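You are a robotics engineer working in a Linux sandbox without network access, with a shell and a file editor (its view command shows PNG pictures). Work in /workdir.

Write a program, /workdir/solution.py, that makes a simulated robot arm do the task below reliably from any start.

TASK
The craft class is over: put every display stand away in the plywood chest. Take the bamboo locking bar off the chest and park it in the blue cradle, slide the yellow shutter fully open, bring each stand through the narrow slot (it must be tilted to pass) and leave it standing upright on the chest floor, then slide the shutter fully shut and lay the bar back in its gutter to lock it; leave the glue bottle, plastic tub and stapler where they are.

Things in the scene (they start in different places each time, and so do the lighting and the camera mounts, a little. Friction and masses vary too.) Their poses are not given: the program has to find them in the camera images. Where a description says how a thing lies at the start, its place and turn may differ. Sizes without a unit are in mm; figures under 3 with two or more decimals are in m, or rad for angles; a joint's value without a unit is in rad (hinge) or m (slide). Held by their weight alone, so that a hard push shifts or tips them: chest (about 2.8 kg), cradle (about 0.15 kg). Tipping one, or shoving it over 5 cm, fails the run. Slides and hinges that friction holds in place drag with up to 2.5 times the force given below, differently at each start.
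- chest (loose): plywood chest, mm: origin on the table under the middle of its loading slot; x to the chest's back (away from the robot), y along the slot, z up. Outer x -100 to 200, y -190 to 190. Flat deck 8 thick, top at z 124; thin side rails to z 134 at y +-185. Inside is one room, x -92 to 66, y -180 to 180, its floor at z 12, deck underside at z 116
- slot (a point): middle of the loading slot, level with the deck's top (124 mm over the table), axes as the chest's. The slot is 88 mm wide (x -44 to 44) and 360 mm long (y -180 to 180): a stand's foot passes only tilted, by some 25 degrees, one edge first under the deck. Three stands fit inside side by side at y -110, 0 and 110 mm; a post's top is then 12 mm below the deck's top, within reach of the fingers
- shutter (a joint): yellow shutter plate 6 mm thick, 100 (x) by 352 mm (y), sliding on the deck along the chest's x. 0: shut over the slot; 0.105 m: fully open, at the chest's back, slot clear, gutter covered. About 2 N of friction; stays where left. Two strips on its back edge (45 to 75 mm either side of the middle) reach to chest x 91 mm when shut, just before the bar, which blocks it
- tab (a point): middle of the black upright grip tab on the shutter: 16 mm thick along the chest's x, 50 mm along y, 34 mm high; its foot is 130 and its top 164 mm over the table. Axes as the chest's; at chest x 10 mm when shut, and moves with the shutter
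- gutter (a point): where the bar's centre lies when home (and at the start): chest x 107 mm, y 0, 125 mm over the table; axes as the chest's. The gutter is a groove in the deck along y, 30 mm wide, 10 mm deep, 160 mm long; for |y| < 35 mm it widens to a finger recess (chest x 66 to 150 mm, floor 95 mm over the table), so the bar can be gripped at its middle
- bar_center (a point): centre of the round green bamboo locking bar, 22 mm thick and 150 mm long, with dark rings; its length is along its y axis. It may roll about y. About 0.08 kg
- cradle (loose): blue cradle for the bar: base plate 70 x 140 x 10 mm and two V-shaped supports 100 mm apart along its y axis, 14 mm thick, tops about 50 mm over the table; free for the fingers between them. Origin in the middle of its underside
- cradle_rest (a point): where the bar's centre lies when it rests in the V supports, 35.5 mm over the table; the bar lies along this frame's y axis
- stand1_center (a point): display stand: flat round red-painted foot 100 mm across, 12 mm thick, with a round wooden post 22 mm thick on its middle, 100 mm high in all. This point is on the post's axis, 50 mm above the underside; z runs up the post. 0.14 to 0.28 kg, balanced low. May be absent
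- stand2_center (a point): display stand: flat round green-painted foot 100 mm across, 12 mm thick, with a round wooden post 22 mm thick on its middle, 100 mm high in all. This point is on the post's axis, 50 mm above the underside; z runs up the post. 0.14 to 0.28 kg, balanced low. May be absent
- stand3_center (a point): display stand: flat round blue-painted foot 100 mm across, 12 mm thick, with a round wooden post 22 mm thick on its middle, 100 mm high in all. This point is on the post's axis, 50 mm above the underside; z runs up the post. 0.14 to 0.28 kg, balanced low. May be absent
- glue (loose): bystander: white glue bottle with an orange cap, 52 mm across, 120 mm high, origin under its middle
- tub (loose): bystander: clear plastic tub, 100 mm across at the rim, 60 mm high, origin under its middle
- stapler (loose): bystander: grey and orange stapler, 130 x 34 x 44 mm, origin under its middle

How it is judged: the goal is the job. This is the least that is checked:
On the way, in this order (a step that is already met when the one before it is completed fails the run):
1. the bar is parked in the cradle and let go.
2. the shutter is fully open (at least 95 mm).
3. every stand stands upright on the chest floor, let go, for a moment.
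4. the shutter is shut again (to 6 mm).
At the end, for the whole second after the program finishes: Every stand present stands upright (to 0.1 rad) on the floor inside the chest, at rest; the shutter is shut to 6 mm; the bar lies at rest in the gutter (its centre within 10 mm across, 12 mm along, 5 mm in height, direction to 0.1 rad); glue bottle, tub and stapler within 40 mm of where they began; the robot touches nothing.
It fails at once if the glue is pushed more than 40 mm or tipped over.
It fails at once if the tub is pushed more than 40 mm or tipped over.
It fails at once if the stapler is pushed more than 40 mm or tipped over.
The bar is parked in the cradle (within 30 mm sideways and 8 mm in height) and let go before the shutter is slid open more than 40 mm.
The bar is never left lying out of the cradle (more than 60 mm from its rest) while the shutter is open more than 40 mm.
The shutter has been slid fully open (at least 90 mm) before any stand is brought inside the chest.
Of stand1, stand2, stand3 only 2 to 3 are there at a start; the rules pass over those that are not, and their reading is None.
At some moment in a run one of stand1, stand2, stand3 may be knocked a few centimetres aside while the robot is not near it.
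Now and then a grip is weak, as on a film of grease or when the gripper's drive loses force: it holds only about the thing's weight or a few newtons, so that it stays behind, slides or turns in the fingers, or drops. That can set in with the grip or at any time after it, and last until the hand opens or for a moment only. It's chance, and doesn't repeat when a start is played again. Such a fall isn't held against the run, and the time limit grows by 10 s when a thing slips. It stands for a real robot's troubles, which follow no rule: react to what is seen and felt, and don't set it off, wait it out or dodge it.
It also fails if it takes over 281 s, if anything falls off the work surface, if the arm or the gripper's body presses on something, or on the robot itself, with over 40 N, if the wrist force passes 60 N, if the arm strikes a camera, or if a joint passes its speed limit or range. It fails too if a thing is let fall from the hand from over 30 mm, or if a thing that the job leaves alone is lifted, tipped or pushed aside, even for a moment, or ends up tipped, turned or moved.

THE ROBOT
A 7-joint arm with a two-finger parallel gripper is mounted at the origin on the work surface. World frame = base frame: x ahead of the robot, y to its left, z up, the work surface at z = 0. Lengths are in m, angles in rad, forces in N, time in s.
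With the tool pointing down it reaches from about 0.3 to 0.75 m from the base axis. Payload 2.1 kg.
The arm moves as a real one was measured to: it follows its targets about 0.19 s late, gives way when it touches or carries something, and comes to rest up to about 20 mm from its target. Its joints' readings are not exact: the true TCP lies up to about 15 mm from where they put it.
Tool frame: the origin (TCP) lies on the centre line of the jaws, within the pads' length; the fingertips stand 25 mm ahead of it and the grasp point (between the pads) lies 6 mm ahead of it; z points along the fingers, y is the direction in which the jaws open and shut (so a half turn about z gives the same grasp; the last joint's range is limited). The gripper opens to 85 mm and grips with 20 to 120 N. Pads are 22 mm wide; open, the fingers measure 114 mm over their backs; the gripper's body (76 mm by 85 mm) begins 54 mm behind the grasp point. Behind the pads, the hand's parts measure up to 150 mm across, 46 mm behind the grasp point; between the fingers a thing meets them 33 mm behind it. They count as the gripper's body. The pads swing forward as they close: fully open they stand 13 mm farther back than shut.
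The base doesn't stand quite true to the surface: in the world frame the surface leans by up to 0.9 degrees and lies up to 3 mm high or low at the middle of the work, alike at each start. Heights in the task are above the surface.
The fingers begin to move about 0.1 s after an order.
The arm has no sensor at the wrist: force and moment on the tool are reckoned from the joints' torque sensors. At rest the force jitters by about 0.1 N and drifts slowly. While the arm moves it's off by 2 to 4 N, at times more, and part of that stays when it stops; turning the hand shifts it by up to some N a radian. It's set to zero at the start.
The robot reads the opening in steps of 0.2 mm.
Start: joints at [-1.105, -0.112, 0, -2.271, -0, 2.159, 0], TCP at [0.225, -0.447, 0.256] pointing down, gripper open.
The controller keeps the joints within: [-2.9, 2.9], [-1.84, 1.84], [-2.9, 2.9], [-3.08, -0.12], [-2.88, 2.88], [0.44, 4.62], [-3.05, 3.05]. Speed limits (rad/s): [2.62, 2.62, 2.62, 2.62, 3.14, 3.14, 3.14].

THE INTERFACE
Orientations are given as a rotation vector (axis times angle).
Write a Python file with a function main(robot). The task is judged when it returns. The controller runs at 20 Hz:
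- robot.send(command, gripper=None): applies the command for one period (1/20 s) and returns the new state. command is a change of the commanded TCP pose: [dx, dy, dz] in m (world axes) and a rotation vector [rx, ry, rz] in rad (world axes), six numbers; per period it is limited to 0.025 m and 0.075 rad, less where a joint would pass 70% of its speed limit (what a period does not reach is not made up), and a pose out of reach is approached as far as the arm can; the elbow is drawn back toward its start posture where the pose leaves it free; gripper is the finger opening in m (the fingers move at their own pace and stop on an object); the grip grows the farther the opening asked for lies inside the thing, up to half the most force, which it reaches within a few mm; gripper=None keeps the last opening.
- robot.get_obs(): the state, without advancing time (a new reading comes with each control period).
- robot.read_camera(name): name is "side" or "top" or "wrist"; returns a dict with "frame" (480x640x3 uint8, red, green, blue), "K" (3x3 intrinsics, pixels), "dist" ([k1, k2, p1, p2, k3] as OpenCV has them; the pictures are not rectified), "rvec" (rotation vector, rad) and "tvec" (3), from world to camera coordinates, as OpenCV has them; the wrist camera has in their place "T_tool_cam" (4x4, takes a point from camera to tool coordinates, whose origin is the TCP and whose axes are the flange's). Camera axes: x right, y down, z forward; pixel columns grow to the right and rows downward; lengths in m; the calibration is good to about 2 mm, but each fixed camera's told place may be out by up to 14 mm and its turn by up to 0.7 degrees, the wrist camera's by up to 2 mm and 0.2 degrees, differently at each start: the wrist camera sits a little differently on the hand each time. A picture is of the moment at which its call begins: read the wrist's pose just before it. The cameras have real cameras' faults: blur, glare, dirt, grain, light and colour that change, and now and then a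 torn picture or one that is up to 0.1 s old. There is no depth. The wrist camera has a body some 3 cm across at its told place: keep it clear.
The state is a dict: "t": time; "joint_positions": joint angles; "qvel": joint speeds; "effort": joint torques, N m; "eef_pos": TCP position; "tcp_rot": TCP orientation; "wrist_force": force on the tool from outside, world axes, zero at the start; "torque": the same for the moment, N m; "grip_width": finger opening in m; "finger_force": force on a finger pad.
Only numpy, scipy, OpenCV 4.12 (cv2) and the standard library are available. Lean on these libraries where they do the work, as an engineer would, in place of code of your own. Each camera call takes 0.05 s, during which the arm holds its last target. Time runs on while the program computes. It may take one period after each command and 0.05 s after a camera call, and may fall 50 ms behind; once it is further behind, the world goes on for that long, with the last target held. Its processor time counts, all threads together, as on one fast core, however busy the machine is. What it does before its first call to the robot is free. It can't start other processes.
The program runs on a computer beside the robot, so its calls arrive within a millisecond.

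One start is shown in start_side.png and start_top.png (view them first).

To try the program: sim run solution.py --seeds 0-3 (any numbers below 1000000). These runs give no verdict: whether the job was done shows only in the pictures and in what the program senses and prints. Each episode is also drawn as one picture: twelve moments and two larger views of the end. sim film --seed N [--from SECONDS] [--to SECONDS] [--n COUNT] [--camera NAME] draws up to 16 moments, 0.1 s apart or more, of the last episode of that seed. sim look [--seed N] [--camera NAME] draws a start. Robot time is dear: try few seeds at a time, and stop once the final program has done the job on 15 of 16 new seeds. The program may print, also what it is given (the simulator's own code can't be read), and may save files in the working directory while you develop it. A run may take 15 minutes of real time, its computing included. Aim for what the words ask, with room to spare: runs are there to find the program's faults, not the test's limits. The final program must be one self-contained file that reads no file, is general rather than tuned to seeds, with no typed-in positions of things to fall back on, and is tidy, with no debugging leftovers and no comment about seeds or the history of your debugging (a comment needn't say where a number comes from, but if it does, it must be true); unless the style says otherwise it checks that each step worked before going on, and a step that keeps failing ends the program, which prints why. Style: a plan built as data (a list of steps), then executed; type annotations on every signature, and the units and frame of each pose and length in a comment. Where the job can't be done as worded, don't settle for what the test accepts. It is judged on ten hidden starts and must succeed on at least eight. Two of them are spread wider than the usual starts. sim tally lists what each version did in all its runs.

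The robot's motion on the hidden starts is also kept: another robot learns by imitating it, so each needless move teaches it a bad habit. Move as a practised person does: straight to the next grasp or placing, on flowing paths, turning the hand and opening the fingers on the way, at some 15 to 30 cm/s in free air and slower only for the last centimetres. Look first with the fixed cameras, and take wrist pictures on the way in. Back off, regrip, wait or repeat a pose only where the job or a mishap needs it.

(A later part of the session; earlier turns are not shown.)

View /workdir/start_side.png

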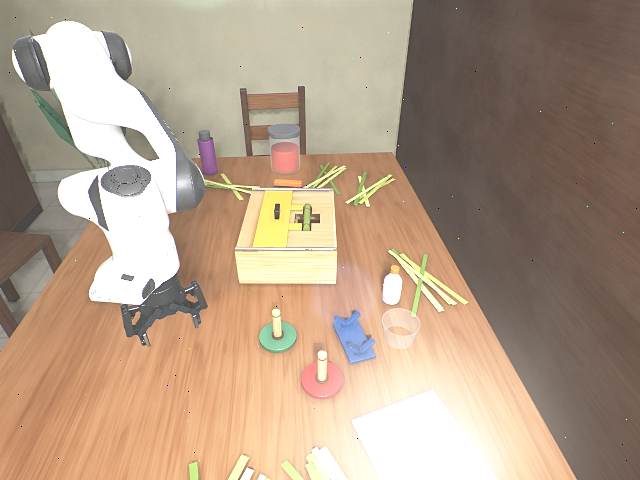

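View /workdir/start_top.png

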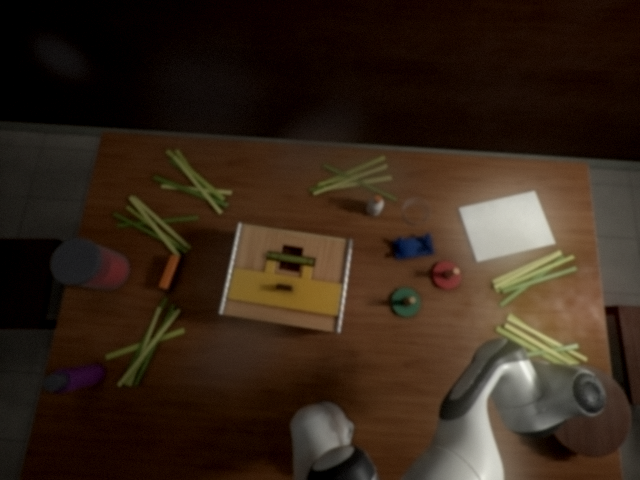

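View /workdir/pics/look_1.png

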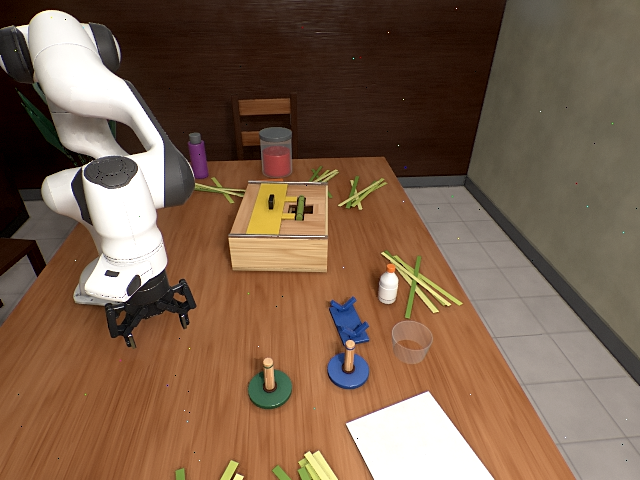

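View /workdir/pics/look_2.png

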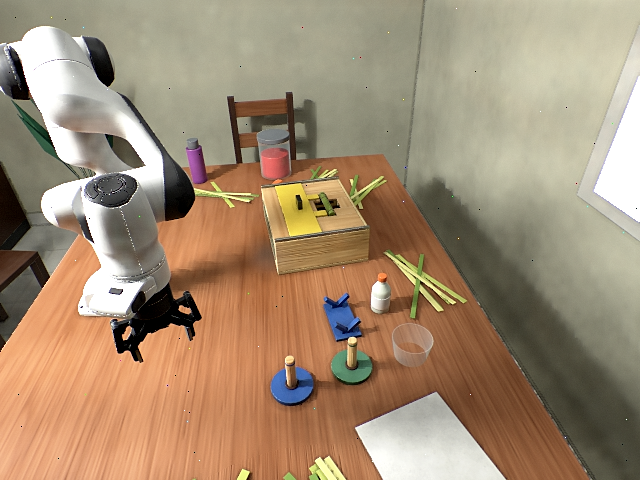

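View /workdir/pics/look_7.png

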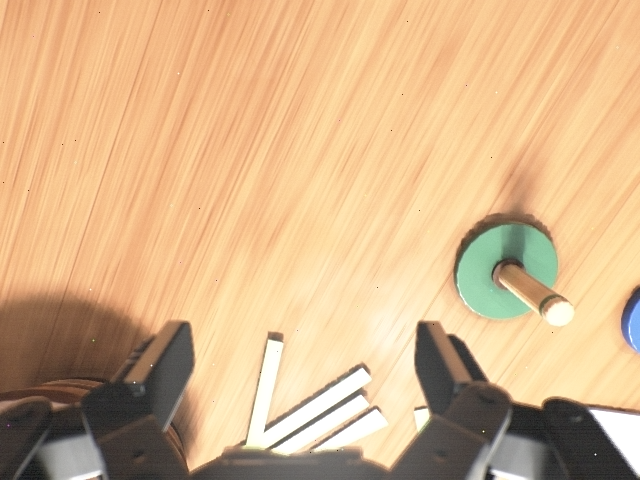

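```bash
cd /workdir; mkdir -p data; cat > cap.py <<'E'
import pickle, time, os, numpy as np
def main(robot):
    d={'obs':robot.get_obs()}
    for n in ('side','top','wrist'):
        d[n]=[robot.read_camera(n) for _ in range(3)]
    k=len(os.listdir('/workdir/data'))
    pickle.dump(d,open(f'/workdir/data/cap_{time.time_ns()}.pkl','wb'))
    np.set_printoptions(precision=4,suppress=True)
    print(d['obs'])
    for n in ('side','top','wrist'): print(n,{k:v for k,v in d[n][0].items() if k!='frame'})
E
time sim run cap.py --seeds 0-1; ls data pics
```

```text
seed 0: ran (1.75 s)
  peaks (forces smoothed over 0.04 s; joint_speed as a share of its limit): {'wrist_N': 0.06, 'joint_speed': 0.0}
  printed:
    {'t': 0.0, 'joint_positions': array([-1.105 , -0.103 ,  0.    , -2.2699, -0.    ,  2.1593,  0.    ]), 'qvel': array([-0.0035, -0.0013, -0.0028, -0.0002,  0.0015,  0.0058,  0.0005]), 'effort': array([ -0.1445, -28.3713,  -0.1863,  23.3257,   0.6496,   2.5301,
            -0.0267]), 'eef_pos': array([ 0.2244, -0.4465,  0.2524]), 'tcp_rot': array([-2.6707,  1.6467,  0.0102]), 'wrist_force': array([0., 0., 0.]), 'torque': array([-0.0015, -0.001 , -0.0023]), 'finger_force': 0.0, 'grip_width': 0.0855}
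    side {'K': array([[412.52,   0.  , 319.5 ],
           [  0.  , 412.52, 239.5 ],
           [  0.  ,   0.  ,   1.  ]]), 'dist': array([-0.,  0.,  0.,  0.,  0.]), 'rvec': array([ 2.1549, -0.1011,  0.0676]), 'tvec': array([-0.563 ,  0.1405,  1.2446])}
    top {'K': array([[349.5733,   0.    , 319.6867],
           [  0.    , 349.5733, 246.6733],
           [  0.    ,   0.    ,   1.    ]]), 'dist': array([0., 0., 0., 0., 0.]), 'rvec': array([ 2.07  , -2.1324,  0.2492]), 'tvec': array([0.054 , 0.5841, 1.1226])}
    wrist {'K': array([[390.91,   0.  , 321.5 ],
           [  0.  , 390.46, 243.29],
           [  0.  ,   0.  ,   1.  ]]), 'dist': array([-0.0547,  0.0613, -0.0006,  0.001 , -0.0202]), 'T_tool_cam': array([[-0.0004,  0.948 ,  0.3183, -0.0817],
           [-1.    , -0.0003, -0.0003, -0.0064],
           [-0.0002, -0.3183,  0.948 , -0.1167],
           [ 0.    ,  0.    ,  0.    ,  1.    ]])}
seed 1: ran (1.75 s)
  peaks (forces smoothed over 0.04 s; joint_speed as a share of its limit): {'wrist_N': 0.06, 'joint_speed': 0.0}
  printed:
    {'t': 0.0, 'joint_positions': array([-1.105 , -0.103 ,  0.    , -2.2699, -0.    ,  2.1593, -0.    ]), 'qvel': array([-0.003 , -0.0001,  0.0036,  0.0028,  0.0019,  0.0032,  0.0015]), 'effort': array([ -0.1399, -28.3367,  -0.1696,  23.367 ,   0.6805,   2.5434,
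            -0.0272]), 'eef_pos': array([ 0.2244, -0.4465,  0.2524]), 'tcp_rot': array([-2.6708,  1.6466,  0.0102]), 'wrist_force': array([0., 0., 0.]), 'torque': array([ 0.0023, -0.0052,  0.0015]), 'finger_force': 0.0, 'grip_width': 0.0855}
    side {'K': array([[412.52,   0.  , 319.5 ],
           [  0.  , 412.52, 239.5 ],
           [  0.  ,   0.  ,   1.  ]]), 'dist': array([-0.,  0.,  0.,  0.,  0.]), 'rvec': array([ 2.1685, -0.1429,  0.0501]), 'tvec': array([-0.5603,  0.1607,  1.2424])}
    top {'K': array([[349.5733,   0.    , 319.6867],
           [  0.    , 349.5733, 246.6733],
           [  0.    ,   0.    ,   1.    ]]), 'dist': array([0., 0., 0., 0., 0.]), 'rvec': array([ 2.0502, -2.1329,  0.2452]), 'tvec': array([0.0844, 0.5687, 1.1378])}
    wrist {'K': array([[390.91,   0.  , 321.5 ],
           [  0.  , 390.46, 243.29],
           [  0.  ,   0.  ,   1.  ]]), 'dist': array([-0.0547,  0.0613, -0.0006,  0.001 , -0.0202]), 'T_tool_cam': array([[-0.0004,  0.948 ,  0.3183, -0.0817],
           [-1.    , -0.0003, -0.0003, -0.0064],
           [-0.0002, -0.3183,  0.948 , -0.1167],
           [ 0.    ,  0.    ,  0.    ,  1.    ]])}
2 run
data:
cap_1799214827046844986.pkl
cap_1799214828127331239.pkl

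pics:
look_1.png
look_2.png
look_3.png
look_4.png
look_5.png
look_6.png
look_7.png

real	0m6.895s
user	0m0.045s
sys	0m0.004s
```

```bash
cd /workdir; sed -i '/print/d' cap.py; sim run cap.py --seeds 2-15 | tail -3; cat > mont.py <<'E'
import pickle,glob,cv2,numpy as np
fs=sorted(glob.glob('data/cap_*.pkl'))
D=[pickle.load(open(f,'rb')) for f in fs]
for n,crop in (('top',(slice(130,400),slice(120,540))),('side',(slice(150,450),slice(150,520)))):
    ims=[d[n][0]['frame'][crop] for d in D]
    m=np.vstack([np.hstack(ims[i:i+4]) for i in range(0,16,4)])
    cv2.imwrite(f'pics/m_{n}.png',m[...,::-1])
E
python3 mont.py; ls data | wc -l
```

View /workdir/pics/m_top.png

View /workdir/pics/m_side.png

```text
seed 15: ran (1.75 s)
  peaks (forces smoothed over 0.04 s; joint_speed as a share of its limit): {'wrist_N': 0.06, 'joint_speed': 0.0}
14 run
16
```

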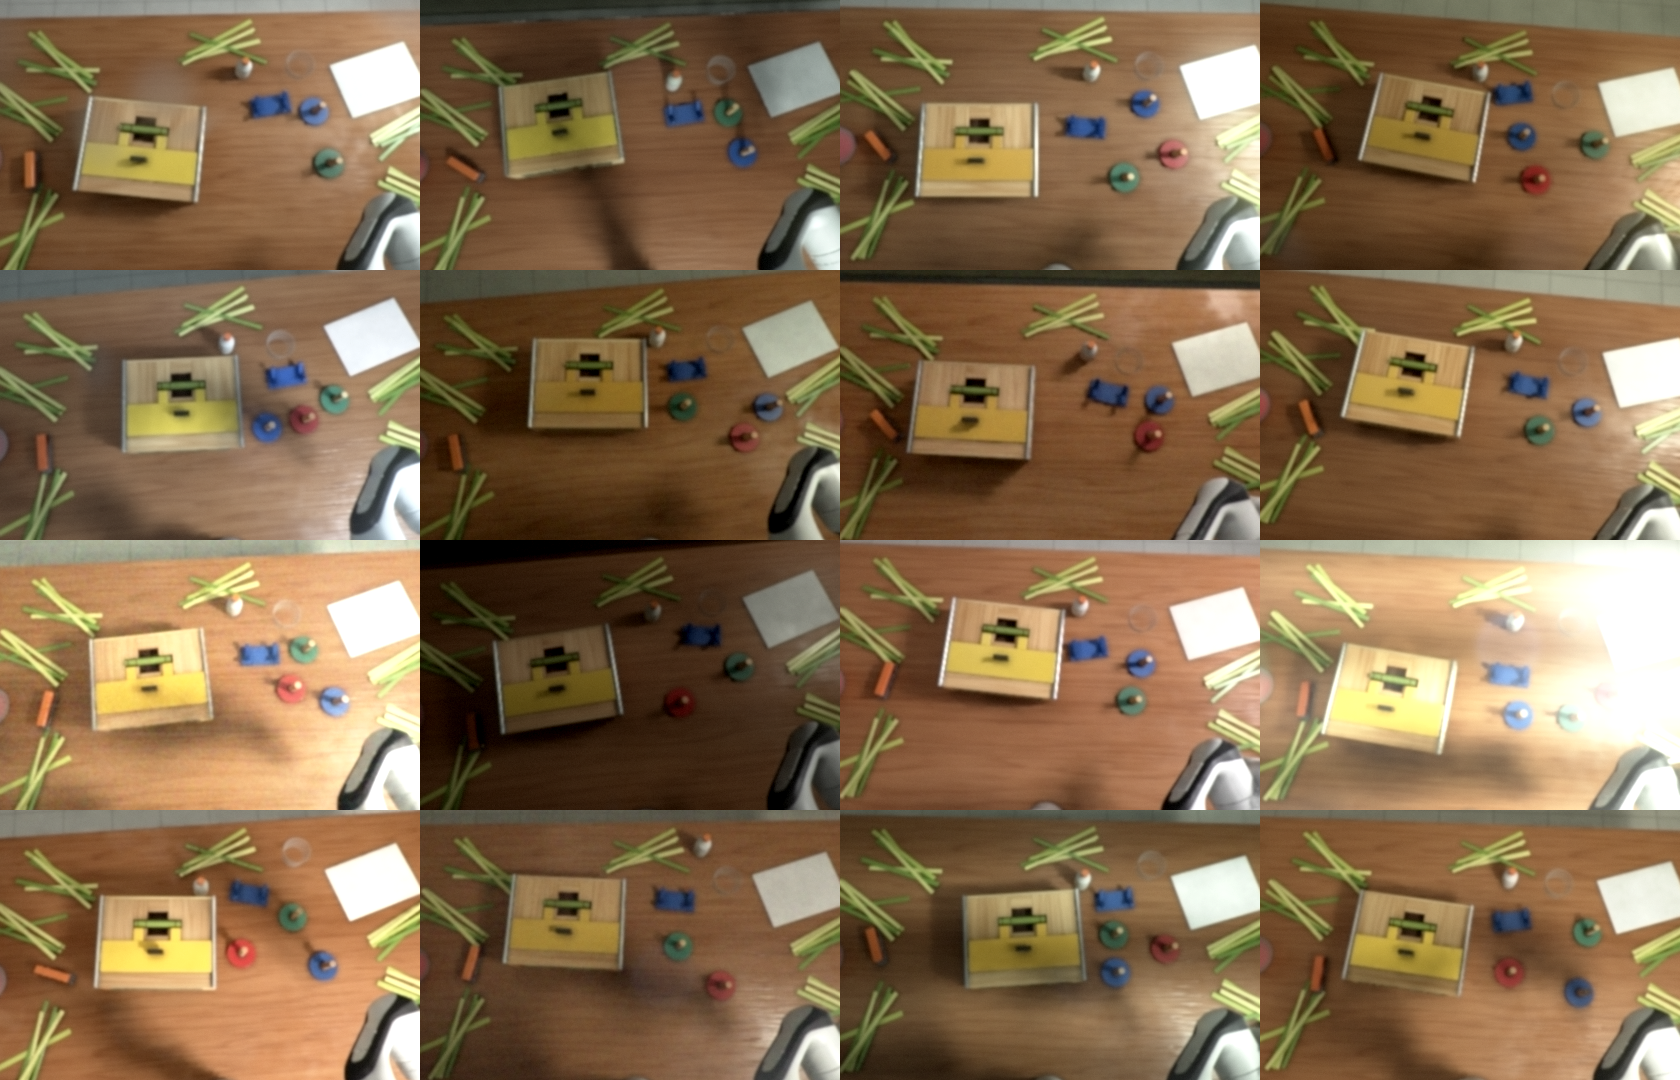

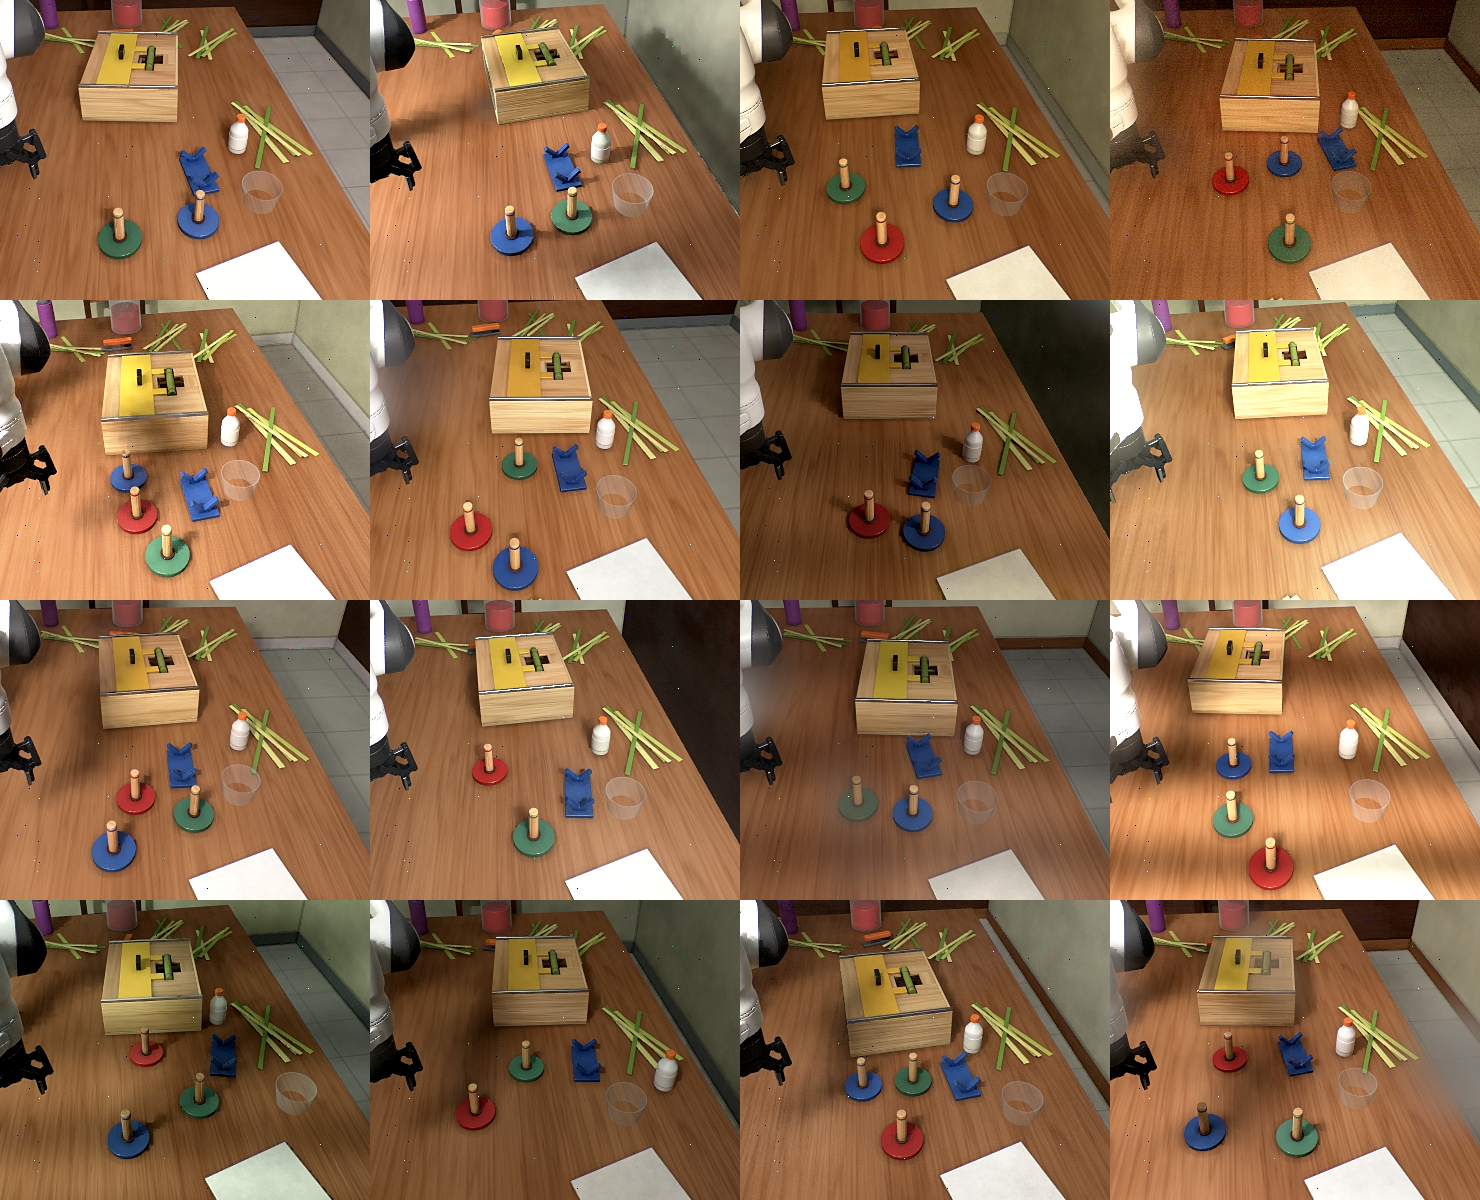

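```bash
cd /workdir; cat > ortho.py <<'E'
import pickle,glob,cv2,numpy as np
fs=sorted(glob.glob('data/cap_*.pkl'))
d=pickle.load(open(fs[2],'rb'))
def ortho(c,z):
    X,Y=np.meshgrid(np.arange(0.2,0.9,.002),np.arange(0.6,-0.6,-.002))
    P=np.stack([X,Y,X*0+z],-1).reshape(-1,3)
    uv=cv2.projectPoints(P,c['rvec'],c['tvec'],c['K'],c['dist'])[0].reshape(*X.shape,2).astype('f4')
    return cv2.remap(c['frame'],uv,None,cv2.INTER_LINEAR)
m=np.hstack([ortho(d[n][0],z) for z in (.012,.13) for n in ('top','side')])
cv2.imwrite('pics/o.png',m[...,::-1])
for n in ('top','side'):
    R=cv2.Rodrigues(d[n][0]['rvec'])[0];print(n,-R.T@d[n][0]['tvec'])
E
python3 ortho.py
```

View /workdir/pics/o.png

```text
top [0.31620435 0.05746003 1.25453856]
side [ 0.43713555 -0.97804974  0.81467003]
```

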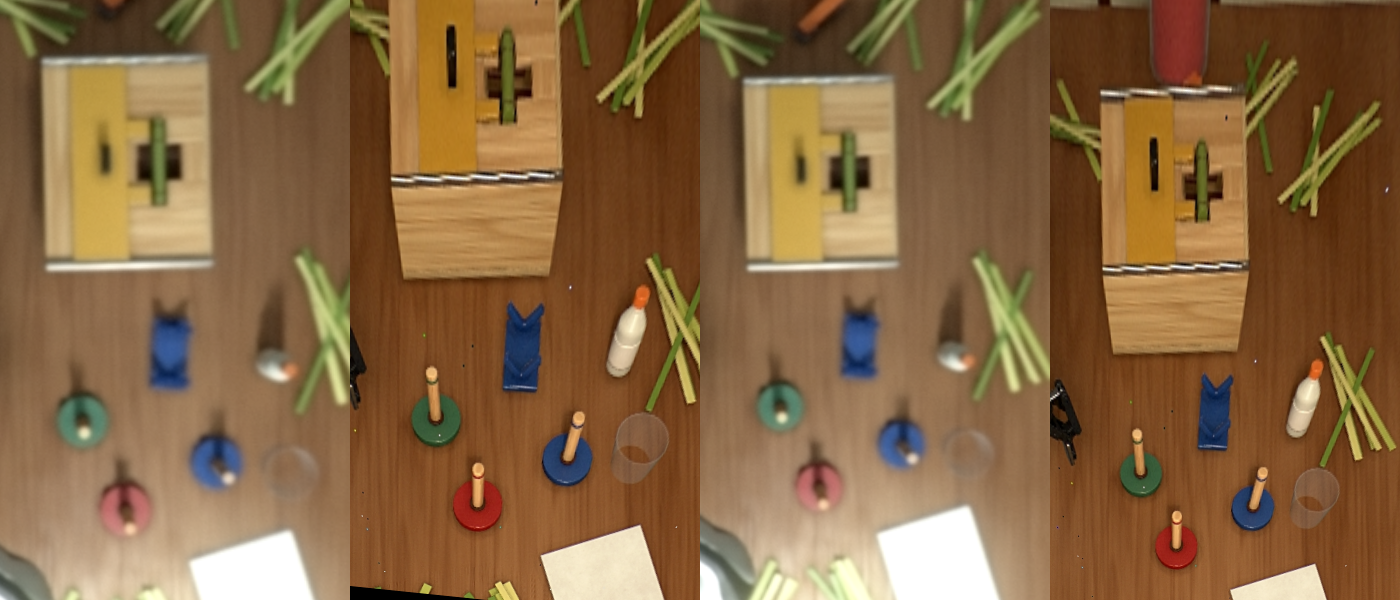

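```bash
cd /workdir; cat > probe.py <<'E'
import pickle, numpy as np
from scipy.spatial.transform import Rotation as Ro
def down(yaw,tilt=0): return Ro.from_euler('z',yaw)*Ro.from_euler('y',-tilt)*Ro.from_euler('x',np.pi)
def main(robot):
    o=robot.get_obs(); p=o['eef_pos'].copy(); R=Ro.from_rotvec(o['tcp_rot'])
    log=[];pics=[]
    def go(p1,R1,T,hold=1.0,g=None,pic=True):
        nonlocal p,R
        p0,R0=p.copy(),R; n=int(T*20); w=(R1*R0.inv()).as_rotvec()
        for i in range(1,n+1+int(hold*20)):
            s=min(i/n,1); s=s**3*(10-15*s+6*s*s)
            pn=p0+s*(np.array(p1)-p0); Rn=Ro.from_rotvec(s*w)*R0
            o=robot.send(np.r_[pn-p,(Rn*R.inv()).as_rotvec()],g); p,R=pn,Rn
            log.append((p.copy(),R.as_rotvec(),o))
        if pic: pics.append((robot.get_obs(),robot.read_camera('wrist')))
    d=np.radians
    go([.5,.25,.27],down(d(-90)),3.5,g=.045)
    go([.5,.25,.19],down(d(-90)),1)
    go([.505,.25,.19],down(d(-90)),.3,pic=False)
    go([.51,.25,.19],down(d(-90)),.3,pic=False)
    go([.50,.25,.19],down(d(-90)),.3,pic=False)
    go([.50,.24,.20],down(d(-90)),.3,pic=False)
    go([.543,-.11,.22],down(d(-90)),2.2)
    go([.543,-.11,.12],down(d(-90)),1)
    go([.37,-.24,.22],down(d(0)),2.2)
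    go([.37,-.24,.14],down(d(0)),1)
    go([.37,-.1,.28],down(d(0)),1.2,hold=0,pic=False)
    go([.39,.25,.28],down(d(0)),2)
    go([.34,.25,.22],down(0,d(30)),1.5,g=0.0)
    pickle.dump((log,pics),open('/workdir/data/probe.pkl','wb'))
E
sim run probe.py --seeds 2; cat > an.py <<'E'
import pickle,cv2,numpy as np
from scipy.spatial.transform import Rotation as Ro
np.set_printoptions(precision=1,suppress=True,linewidth=200)
log,pics=pickle.load(open('data/probe.pkl','rb'))
for i,(p,r,o) in enumerate(log):
    if i%4==0: print(f"{o['t']:.2f}",p*1e3,(o['eef_pos']-p)*1e3,np.degrees((Ro.from_rotvec(o['tcp_rot'])*Ro.from_rotvec(r).inv()).as_rotvec()),o['wrist_force'],round(o['grip_width'],4),round(o['finger_force'],1))
ims=[c['frame'] for o,c in pics]
ims+= [ims[0]*0]*(9-len(ims))
cv2.imwrite('pics/w.png',np.vstack([np.hstack(ims[i:i+3]) for i in (0,3,6)])[...,::-1])
E
python3 an.py
```

View /workdir/pics/w.png

```text
seed 2: ran (30.5 s)
  peaks (forces smoothed over 0.04 s; joint_speed as a share of its limit): {'wrist_N': 1.42, 'joint_speed': 0.52}
seed 2 drawn, picture: /workdir/pics/film_17_2.png
1 run
0.05 [ 224.4 -446.5  252.4] [-0. -0. -0.] [0. 0. 0.] [ 0.   0.1 -0.2] 0.0855 0.0
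0.25 [ 225.3 -444.2  252.5] [-0.9 -2.3 -0.1] [0.  0.  0.1] [ 0.2 -0.7 -0.2] 0.0663 0.0
0.45 [ 229.2 -434.4  252.7] [ -4.3 -11.8  -0.3] [0.  0.  0.5] [-0.2  0.1  0.4] 0.0449 0.0
0.65 [ 237.5 -413.4  253.2] [ -7.4 -27.6  -2.7] [0.2 0.2 1.5] [ 0.2 -0.9 -0.5] 0.0449 0.0
0.85 [ 250.9 -379.5  254.1] [ -9.5 -42.3  -5.7] [0.5 0.6 2.1] [-2.  -1.4  0.1] 0.0449 0.0
1.05 [ 269.4 -332.9  255.3] [-10.7 -54.5  -5.6] [0.5 0.7 2.7] [ 0.4 -2.7  0. ] 0.0449 0.0
1.25 [ 292.3 -274.9  256.7] [-10.6 -64.   -4.7] [0.4 0.5 3.1] [ 0.6 -1.8 -0.2] 0.0449 0.0
1.45 [ 318.8 -208.   258.4] [-10.1 -69.5  -4.3] [0.2 0.2 3.5] [-0.3 -3.4 -0. ] 0.0449 0.0
1.65 [ 347.5 -135.5  260.3] [-11.1 -70.1  -3.4] [0.1 0.2 3.7] [-0.5 -2.1  0.1] 0.0449 0.0
1.85 [376.9 -61.  262.1] [-13.5 -68.   -2.1] [-0.3  0.1  3.7] [-1.  -2.1 -0.8] 0.0449 0.0
2.05 [405.6  11.5 264. ] [-20.3 -64.8  -4.2] [-0.9 -0.1  3.6] [-0.6 -4.  -0.9] 0.0449 0.0
2.25 [432.1  78.4 265.7] [-26.8 -62.   -2. ] [-1.9 -0.5  3.3] [-2.6 -1.4  0.2] 0.0449 0.0
2.45 [455.1 136.4 267.1] [-28.6 -53.3   0.8] [-1.6 -0.7  2.7] [-0.2 -0.9 -0.8] 0.0449 0.0
2.65 [473.5 183.1 268.3] [-27.  -45.2   1.8] [-1.7 -0.5  2.3] [-0.9 -1.   0.2] 0.0449 0.0
2.85 [486.9 216.9 269.2] [-21.5 -35.2   1.8] [-1.5 -0.5  1.9] [-1.7 -1.9 -1.1] 0.0449 0.0
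3.05 [495.2 237.9 269.7] [-13.9 -22.4   0.3] [-0.9 -0.5  1.5] [-1.5 -2.9  0.1] 0.0449 0.0
3.25 [499.1 247.7 269.9] [-6.9 -9.8 -1.8] [-0.1 -0.5  1.2] [ 0.3 -2.7  0.2] 0.0449 0.0
3.45 [500. 250. 270.] [-1.7 -2.3 -3.3] [ 0.4 -0.4  1. ] [-0.4 -1.9 -0.7] 0.0449 0.0
3.65 [500. 250. 270.] [ 0.2 -0.5 -3.5] [ 0.5 -0.3  0.9] [-0.1 -3.3  1.4] 0.0449 0.0
3.85 [500. 250. 270.] [ 0.8 -0.6 -3.4] [ 0.3 -0.3  0.9] [-0.9 -2.3  2.4] 0.0449 0.0
4.05 [500. 250. 270.] [ 1.1 -0.7 -3.7] [ 0.2 -0.3  0.9] [-0.1 -3.1  2.1] 0.0449 0.0
4.25 [500. 250. 270.] [ 1.4 -0.9 -3.9] [ 0.1 -0.4  0.9] [-0.4 -2.3  2.8] 0.0449 0.0
4.45 [500. 250. 270.] [ 1.7 -1.  -4.1] [ 0.1 -0.4  0.8] [ 1.5 -1.2  3.5] 0.0449 0.0
4.70 [500.  250.  267.9] [ 2.  -1.1 -2.2] [-0.  -0.4  0.8] [ 1.4 -1.3  3.8] 0.0449 0.0
4.90 [500.  250.  251.2] [ 2.  -1.3 13.5] [-0.1 -0.4  0.8] [ 1.7 -1.6  2.7] 0.0449 0.0
5.10 [500.  250.  222.5] [ 0.1 -1.4 30.6] [-0.3  0.6  0.9] [ 0.  -2.5  0.4] 0.0449 0.0
5.30 [500.  250.  198.3] [ 0.1 -1.1 26.3] [-0.2  0.9  0.8] [-1.  -0.4  1.4] 0.0449 0.0
5.50 [500.  250.  190.1] [-0.4 -1.1  7.2] [-0.2  1.4  0.8] [-0.7 -1.8  0.7] 0.0449 0.0
5.70 [500. 250. 190.] [-0.2 -0.8 -1.9] [-0.2  1.6  0.8] [ 0.3 -1.8  1.8] 0.0449 0.0
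5.90 [500. 250. 190.] [ 0.1 -0.8 -2.3] [-0.4  1.5  0.8] [-1.1 -1.3  2.7] 0.0449 0.0
6.10 [500. 250. 190.] [ 0.3 -1.1 -2.7] [-0.5  1.4  0.8] [-0.5 -0.3  1.8] 0.0449 0.0
6.30 [500. 250. 190.] [ 0.5 -1.5 -3.1] [-0.7  1.3  0.8] [ 1.2 -2.3  1.2] 0.0449 0.0
6.50 [500. 250. 190.] [ 0.7 -1.8 -3.4] [-0.8  1.3  0.8] [-0.9 -2.2  0.2] 0.0449 0.0
6.75 [502.5 250.  190. ] [-1.5 -2.1 -3.7] [-1.   1.2  0.8] [-0.2 -1.3  0.4] 0.0449 0.0
6.95 [505. 250. 190.] [-3.1 -3.2 -3.8] [-1.   1.1  0.7] [-0.8 -0.1  0.5] 0.0449 0.0
7.15 [505. 250. 190.] [-2.1 -4.4 -3.7] [-1.1  1.   0.6] [-1.5 -0.6  1. ] 0.0449 0.0
7.35 [505. 250. 190.] [-2.  -4.5 -3.7] [-1.2  1.   0.6] [-2.8  0.   0.9] 0.0449 0.0
7.55 [505. 250. 190.] [-1.9 -4.6 -3.8] [-1.3  0.9  0.6] [-3.1 -0.3  0.8] 0.0449 0.0
7.75 [505. 250. 190.] [-1.7 -4.8 -3.9] [-1.4  0.9  0.6] [-2.4 -0.5 -0.2] 0.0449 0.0
7.95 [505.2 250.  190. ] [-1.7 -5.  -3.9] [-1.5  0.8  0.6] [-2.5 -0.8  0.1] 0.0449 0.0
8.15 [509.8 250.  190. ] [-5.7 -5.2 -3.6] [-1.6  0.8  0.6] [-2.2 -1.   0.3] 0.0449 0.0
8.35 [510. 250. 190.] [-3.2 -5.8 -1.6] [-1.5  0.5  0.4] [-1.4 -1.1 -0.7] 0.0449 0.0
8.55 [510. 250. 190.] [-2.6 -6.  -1.2] [-1.5  0.4  0.3] [-0.1 -1.8 -1.3] 0.0449 0.0
8.75 [510. 250. 190.] [-2.8 -5.7 -1.2] [-1.5  0.4  0.3] [-0.1 -2.3 -1.4] 0.0449 0.0
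8.95 [510. 250. 190.] [-2.8 -5.6 -1.3] [-1.5  0.4  0.2] [ 0.7 -2.3 -1.6] 0.0449 0.0
9.15 [510. 250. 190.] [-2.8 -5.7 -1.3] [-1.5  0.4  0.2] [ 0.5 -2.5 -1.3] 0.0449 0.0
9.35 [505. 250. 190.] [ 2.1 -5.6 -1.4] [-1.5  0.4  0.2] [ 0.5 -2.4 -1.1] 0.0449 0.0
9.55 [500. 250. 190.] [ 6.1 -3.5 -1.4] [-1.5  0.5  0.3] [-1.5 -3.5  0.3] 0.0449 0.0
9.75 [500. 250. 190.] [ 4.8 -1.2 -1.6] [-1.4  0.5  0.5] [ 0.  -1.9  1.3] 0.0449 0.0
9.95 [500. 250. 190.] [ 4.9 -1.6 -1.7] [-1.5  0.5  0.4] [-0.4 -1.7 -0.6] 0.0449 0.0
10.15 [500. 250. 190.] [ 5.  -1.9 -1.7] [-1.5  0.5  0.4] [-0.1 -2.3 -0.8] 0.0449 0.0
10.35 [500. 250. 190.] [ 5.  -1.8 -1.7] [-1.5  0.5  0.3] [-0.1 -2.3 -1.1] 0.0449 0.0
10.55 [500.  249.6 190.4] [ 5.  -1.4 -2.1] [-1.5  0.5  0.3] [-0.1 -2.5 -1. ] 0.0449 0.0
10.75 [500.  240.4 199.6] [  5.5   6.8 -11.2] [-1.5  0.5  0.2] [ 0.5 -2.3 -1.6] 0.0449 0.0
10.95 [500. 240. 200.] [ 9.2  1.9 -7.1] [-1.4  0.  -0.4] [ 0.5 -2.3 -2.3] 0.0449 0.0
11.15 [500. 240. 200.] [ 9.7  0.5 -4.2] [-1.3 -0.2 -0.5] [ 0.1 -0.9 -0.9] 0.0449 0.0
11.35 [500. 240. 200.] [ 9.1  0.5 -4.6] [-1.3 -0.2 -0.5] [ 0.1 -1.7  0.5] 0.0449 0.0
11.55 [500. 240. 200.] [ 8.9  0.6 -4.7] [-1.3 -0.1 -0.5] [-0.5 -2.   0.6] 0.0449 0.0
11.75 [500. 240. 200.] [ 8.9  0.5 -4.7] [-1.4 -0.1 -0.5] [-0.1 -2.2  0.5] 0.0449 0.0
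11.95 [500.1 239.  200.1] [ 8.8  1.5 -4.8] [-1.4 -0.1 -0.5] [-0.  -2.2  0.9] 0.0449 0.0
12.15 [501.3 229.1 200.6] [ 7.9 10.  -5.5] [-1.4 -0.1 -0.5] [-0.2  0.  -0.3] 0.0449 0.0
12.35 [504.5 203.8 202.1] [ 6.5 25.2 -7.1] [-1.5 -0.  -0.4] [ 0.8 -0.   0. ] 0.0449 0.0
12.55 [509.5 162.6 204.4] [ 5.2 40.3 -8.1] [-1.7  0.1 -0.3] [-1.   0.3 -0.5] 0.0449 0.0
12.75 [516.1 109.2 207.5] [ 5.3 48.2 -8.2] [-1.8  0.3 -0.2] [-1.3  1.1 -1.6] 0.0449 0.0
12.95 [523.3  50.1 210.9] [ 5.  49.5 -7.6] [-1.8  0.3 -0.3] [ 1.4  1.2 -0.1] 0.0449 0.0
13.15 [530.4  -7.  214.1] [ 4.3 45.1 -6.8] [-1.8  0.1 -0.3] [ 0.1 -0.8  0.9] 0.0449 0.0
13.35 [536.2 -55.  216.9] [-0.1 35.5 -7.9] [-1.7  0.2 -0.4] [ 0.2 -2.  -1. ] 0.0449 0.0
13.55 [540.4 -88.5 218.8] [-3.7 23.3 -5.6] [-1.6 -0.3 -0.4] [-0.4 -0.6 -0.4] 0.0449 0.0
13.75 [ 542.5 -105.7  219.8] [-3.8 10.5 -1.6] [-1.5 -0.7 -0.5] [ 0.2 -0.5 -0.9] 0.0449 0.0
13.95 [ 543. -110.  220.] [-2.   0.2 -1.2] [-1.6 -0.7 -0.5] [-0.4 -0.4 -0.6] 0.0449 0.0
14.15 [ 543. -110.  220.] [-0.7 -3.2 -2.2] [-1.6 -0.6 -0.5] [ 0.2 -0.1 -0.3] 0.0449 0.0
14.35 [ 543. -110.  220.] [-0.1 -1.9 -2.5] [-1.6 -0.6 -0.4] [-0.4 -0.4 -0.6] 0.0449 0.0
14.55 [ 543. -110.  220.] [ 0.1 -1.6 -2.4] [-1.5 -0.6 -0.4] [-0.1 -0.6 -0.3] 0.0449 0.0
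14.75 [ 543. -110.  220.] [ 0.1 -1.7 -2.5] [-1.5 -0.6 -0.4] [ 0.6 -0.5 -0.5] 0.0449 0.0
14.95 [ 543. -110.  220.] [ 0.1 -1.5 -2.5] [-1.4 -0.6 -0.4] [ 0.2 -0.3 -0.5] 0.0449 0.0
15.20 [ 543.  -110.   217.3] [ 0.2 -1.4  0.1] [-1.3 -0.6 -0.4] [-1.1 -0.  -0.2] 0.0449 0.0
15.40 [ 543.  -110.   196.5] [-0.3 -1.3 18.7] [-1.3 -0.4 -0.4] [ 1.5 -1.4  2.9] 0.0449 0.0
15.60 [ 543.  -110.   160.7] [-1.2 -1.4 38.3] [-1.3  0.5 -0.4] [ 0.1 -0.3  2. ] 0.0449 0.0
15.80 [ 543.  -110.   130.4] [-0.4 -1.5 32.4] [-1.4  0.7 -0.4] [-0.3 -0.2 -0.4] 0.0449 0.0
16.00 [ 543.  -110.   120.1] [-1.1 -1.5  8.5] [-1.4  1.2 -0.4] [-1.1 -2.8  2.1] 0.0449 0.0
16.20 [ 543. -110.  120.] [-1.2 -1.8 -3.6] [-1.3  1.4 -0.4] [ 1.6 -1.4  0.6] 0.0449 0.0
16.40 [ 543. -110.  120.] [-0.9 -1.8 -3.7] [-1.3  1.3 -0.4] [ 1.6 -1.8  0. ] 0.0449 0.0
16.60 [ 543. -110.  120.] [-0.8 -1.5 -3.7] [-1.2  1.3 -0.4] [ 1.  -1.3  0.5] 0.0449 0.0
16.80 [ 543. -110.  120.] [-0.8 -1.3 -3.8] [-1.1  1.3 -0.4] [ 0.9 -2.3 -0.2] 0.0449 0.0
17.00 [ 543. -110.  120.] [-0.8 -1.1 -3.9] [-1.   1.3 -0.4] [ 0.7 -2.9 -0.5] 0.0449 0.0
17.25 [ 542.5 -110.4  120.3] [-0.2 -0.6 -4.2] [-0.9  1.3 -0.7] [ 0.3 -2.7 -0.9] 0.0449 0.0
17.45 [ 537.6 -114.1  123.1] [ 4.6  2.8 -7.1] [-0.9  1.3 -2.8] [ 0.5 -1.2 -2. ] 0.0449 0.0
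17.65 [ 525.1 -123.5  130.4] [ 16.3   7.5 -12.9] [-0.8  1.1 -6.2] [ 1.   0.6 -0.7] 0.0449 0.0
17.85 [ 504.7 -138.8  142.1] [ 28.2  11.  -18.8] [-0.7  0.8 -9.9] [ 1.3 -1.  -0.4] 0.0449 0.0
18.05 [ 478.3 -158.6  157.4] [ 36.6  12.6 -22.5] [ -0.5   0.3 -12.9] [ 0.8  0.5 -0.9] 0.0449 0.0
18.25 [ 449.1 -180.5  174.3] [ 41.2  13.3 -23.5] [ -0.4  -0.3 -14.3] [ 0.2  0.2 -0.4] 0.0449 0.0
18.45 [ 420.9 -201.8  190.6] [ 39.8  12.4 -21.6] [ -0.1  -0.3 -14.1] [ 1.4 -0.3 -0.5] 0.0449 0.0
18.65 [ 397.2 -219.6  204.3] [ 34.1   8.9 -17.4] [  0.1  -0.4 -12.2] [ 2.8 -1.6 -0.3] 0.0449 0.0
18.85 [ 380.6 -232.   213.9] [ 26.    4.5 -12.3] [ 0.1 -0.5 -9.1] [ 2.1  1.3 -1.1] 0.0449 0.0
19.05 [ 372.1 -238.4  218.8] [17.9  0.5 -7.3] [ 0.2 -0.6 -5.4] [ 0.2 -0.1 -1.6] 0.0449 0.0
19.25 [ 370. -240.  220.] [12.  -2.1 -3.7] [ 0.1 -0.7 -2.3] [0.9 1.3 0.3] 0.0449 0.0
19.45 [ 370. -240.  220.] [ 9.8 -3.  -3. ] [ 0.2 -0.7 -1.1] [ 2.5  1.5 -1.5] 0.0449 0.0
19.65 [ 370. -240.  220.] [ 9.2 -3.2 -3.3] [ 0.1 -0.7 -0.9] [ 0.2  1.9 -0.9] 0.0449 0.0
19.85 [ 370. -240.  220.] [ 9.  -3.4 -3.3] [-0.  -0.6 -0.8] [ 0.5  1.3 -1.2] 0.0449 0.0
20.05 [ 370. -240.  220.] [ 8.8 -3.7 -3.2] [-0.1 -0.5 -0.8] [ 0.8  1.5 -2.4] 0.0449 0.0
20.25 [ 370. -240.  220.] [ 8.5 -4.  -3.1] [-0.2 -0.5 -0.7] [ 0.4  1.7 -2.6] 0.0449 0.0
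20.50 [ 370.  -240.   217.9] [ 8.2 -4.3 -1. ] [-0.3 -0.4 -0.7] [ 0.6  1.5 -2.3] 0.0449 0.0
20.70 [ 370.  -240.   201.2] [ 6.4 -3.5 13.8] [-0.3 -0.2 -0.6] [ 1.5  0.2 -0. ] 0.0449 0.0
20.90 [ 370.  -240.   172.5] [ 1.5 -0.9 30.8] [-0.1  0.3 -0.5] [-0.7  0.7  2.6] 0.0449 0.0
21.10 [ 370.  -240.   148.3] [-0.3 -0.2 27.9] [-0.3  0.3 -0.4] [0.4 2.2 1. ] 0.0449 0.0
21.30 [ 370.  -240.   140.1] [-1.1  0.3  9.4] [-0.1  0.7 -0.4] [ 1.2  0.7 -1.9] 0.0449 0.0
21.50 [ 370. -240.  140.] [-1.1  0.1 -1.3] [ 0.   1.  -0.4] [0.1 0.6 1.2] 0.0449 0.0
21.70 [ 370. -240.  140.] [-1.  -0.1 -1.6] [ 0.   1.  -0.4] [0.1 0.5 2. ] 0.0449 0.0
21.90 [ 370. -240.  140.] [-1.  -0.1 -1.6] [ 0.   1.  -0.4] [0.  0.2 1.5] 0.0449 0.0
22.10 [ 370. -240.  140.] [-1.  -0.1 -1.6] [ 0.   1.  -0.4] [ 0.2 -0.1  1.4] 0.0449 0.0
22.30 [ 370. -240.  140.] [-1.  -0.1 -1.6] [ 0.   1.  -0.4] [0.4 0.3 1.7] 0.0449 0.0
22.55 [ 370.  -237.8  142.2] [-1.  -2.3 -3.8] [ 0.   1.  -0.4] [ 0.3 -0.5  1.3] 0.0449 0.0
22.75 [ 370.  -218.7  161.3] [  0.8 -19.3 -21.9] [-0.   0.9 -0.1] [-0.4 -1.8  1.1] 0.0449 0.0
22.95 [ 370.  -180.9  199.1] [  7.7 -43.  -45.4] [0.  0.5 0.8] [ 0.5 -0.  -2.3] 0.0449 0.0
23.15 [ 370.  -138.5  241.5] [ 12.9 -48.5 -49. ] [0.4 0.8 0.9] [-0.7 -0.9 -1.5] 0.0449 0.0
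23.35 [ 370. -109.  271.] [ 13.1 -31.9 -30.5] [0.  0.5 1.1] [0.2 1.5 0.1] 0.0449 0.0
23.55 [ 370.  -100.1  279.9] [  8.3 -11.4  -6.9] [-0.6 -0.3  1.2] [-0.3  2.   0.2] 0.0449 0.0
23.75 [370.1 -98.7 280. ] [ 6.1 -6.7  2.6] [-0.8 -0.7  1.2] [-0.8 -0.6 -0.1] 0.0449 0.0
23.95 [370.8 -85.8 280. ] [  4.5 -18.2   1.2] [-0.7 -0.6  1.1] [1.3 1.  1.5] 0.0449 0.0
24.15 [372.6 -53.9 280. ] [  5.  -36.7  -0.4] [-0.4 -0.5  0.9] [ 1.1 -1.6 -0.4] 0.0449 0.0
24.35 [375.5  -3.7 280. ] [  7.4 -51.6  -2. ] [-0.  -0.3  0.9] [ 0.1 -2.9  0.1] 0.0449 0.0
24.55 [379.1  58.6 280. ] [  7.8 -58.4  -2.5] [-0.  -0.3  0.9] [ 2.6 -0.9  0.9] 0.0449 0.0
24.75 [382.8 123.5 280. ] [  0.5 -59.1  -4. ] [-0.3 -0.3  0.9] [-1.3  1.4 -0.8] 0.0449 0.0
24.95 [386.  180.8 280. ] [ -6.2 -54.5  -0.4] [-0.9 -0.8  0.9] [ 0.9 -0.8 -0.3] 0.0449 0.0
25.15 [388.4 222.4 280. ] [ -9.  -42.    1.9] [-0.9 -0.9  0.9] [ 0.7  0.2 -2.6] 0.0449 0.0
25.35 [389.7 244.4 280. ] [ -8.9 -23.5   1.3] [-0.2 -0.2  0.8] [-1.4 -0.2  0.1] 0.0449 0.0
25.55 [390.  249.9 280. ] [-6.2 -8.3 -0.6] [0.  0.3 0.8] [ 0.2 -0.5  1.1] 0.0449 0.0
25.75 [390. 250. 280.] [-4.6 -2.4 -1.8] [0.  0.6 0.8] [-0.6 -0.5 -0.5] 0.0449 0.0
25.95 [390. 250. 280.] [-3.7 -3.3 -1.4] [0.1 0.6 0.8] [ 0.8 -0.1 -0. ] 0.0449 0.0
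26.15 [390. 250. 280.] [-3.6 -3.5 -0.6] [0.1 0.6 0.8] [ 1.4 -0.5  0. ] 0.0449 0.0
26.35 [390. 250. 280.] [-3.9 -3.3 -0.5] [0.  0.6 0.8] [ 0.5 -0.8 -0.6] 0.0449 0.0
26.55 [390. 250. 280.] [-4.  -3.4 -0.5] [0.  0.6 0.8] [ 0.  -1.6 -1.4] 0.0449 0.0
26.80 [389.6 250.  279.5] [-3.5 -3.3 -0.1] [0.  0.9 0.8] [-0.5 -2.  -1. ] 0.039 0.0
27.00 [385.7 250.  274.8] [ 2.  -2.1  5.2] [0.  2.7 0.8] [-1.1 -0.2 -1.3] 0.0091 0.0
27.20 [376.9 250.  264.3] [13.9  2.9 10.3] [0.1 5.6 0.8] [1.4 0.3 0.1] 0.0 0.0
27.40 [365. 250. 250.] [22.   6.8  9.6] [0.  7.8 0.7] [ 2.3 -1.5  3.2] 0.0 0.0
27.60 [353.1 250.  235.7] [21.5  8.8  8.9] [-0.1  8.   0.6] [-0.4  0.   1.2] 0.0 0.0
27.80 [344.3 250.  225.2] [12.  11.1  5.5] [-0.1  6.5  0.8] [0.5 2.4 0.7] 0.0 0.0
28.00 [340.4 250.  220.5] [ 2.5  9.1 -0.1] [-0.1  4.   0.8] [ 1.1  1.4 -0.7] 0.0 0.0
28.20 [340. 250. 220.] [-1.5  4.5 -3.3] [-0.4  2.1  0.6] [-0.5  1.6  2.2] 0.0 0.0
28.40 [340. 250. 220.] [-1.3  3.1 -2.5] [-0.6  1.6  0.6] [-0.4  1.1  0.8] 0.0 0.0
28.60 [340. 250. 220.] [-1.2  3.  -2.4] [-0.7  1.4  0.6] [0.3 0.7 0.4] 0.0 0.0
28.80 [340. 250. 220.] [-0.7  2.5 -2.3] [-0.8  1.2  0.5] [ 1.1 -0.1  2.1] 0.0 0.0
29.00 [340. 250. 220.] [ 0.4  1.1 -1.8] [-0.9  1.1  0.4] [-0.3  1.8  0.4] 0.0 0.0
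```

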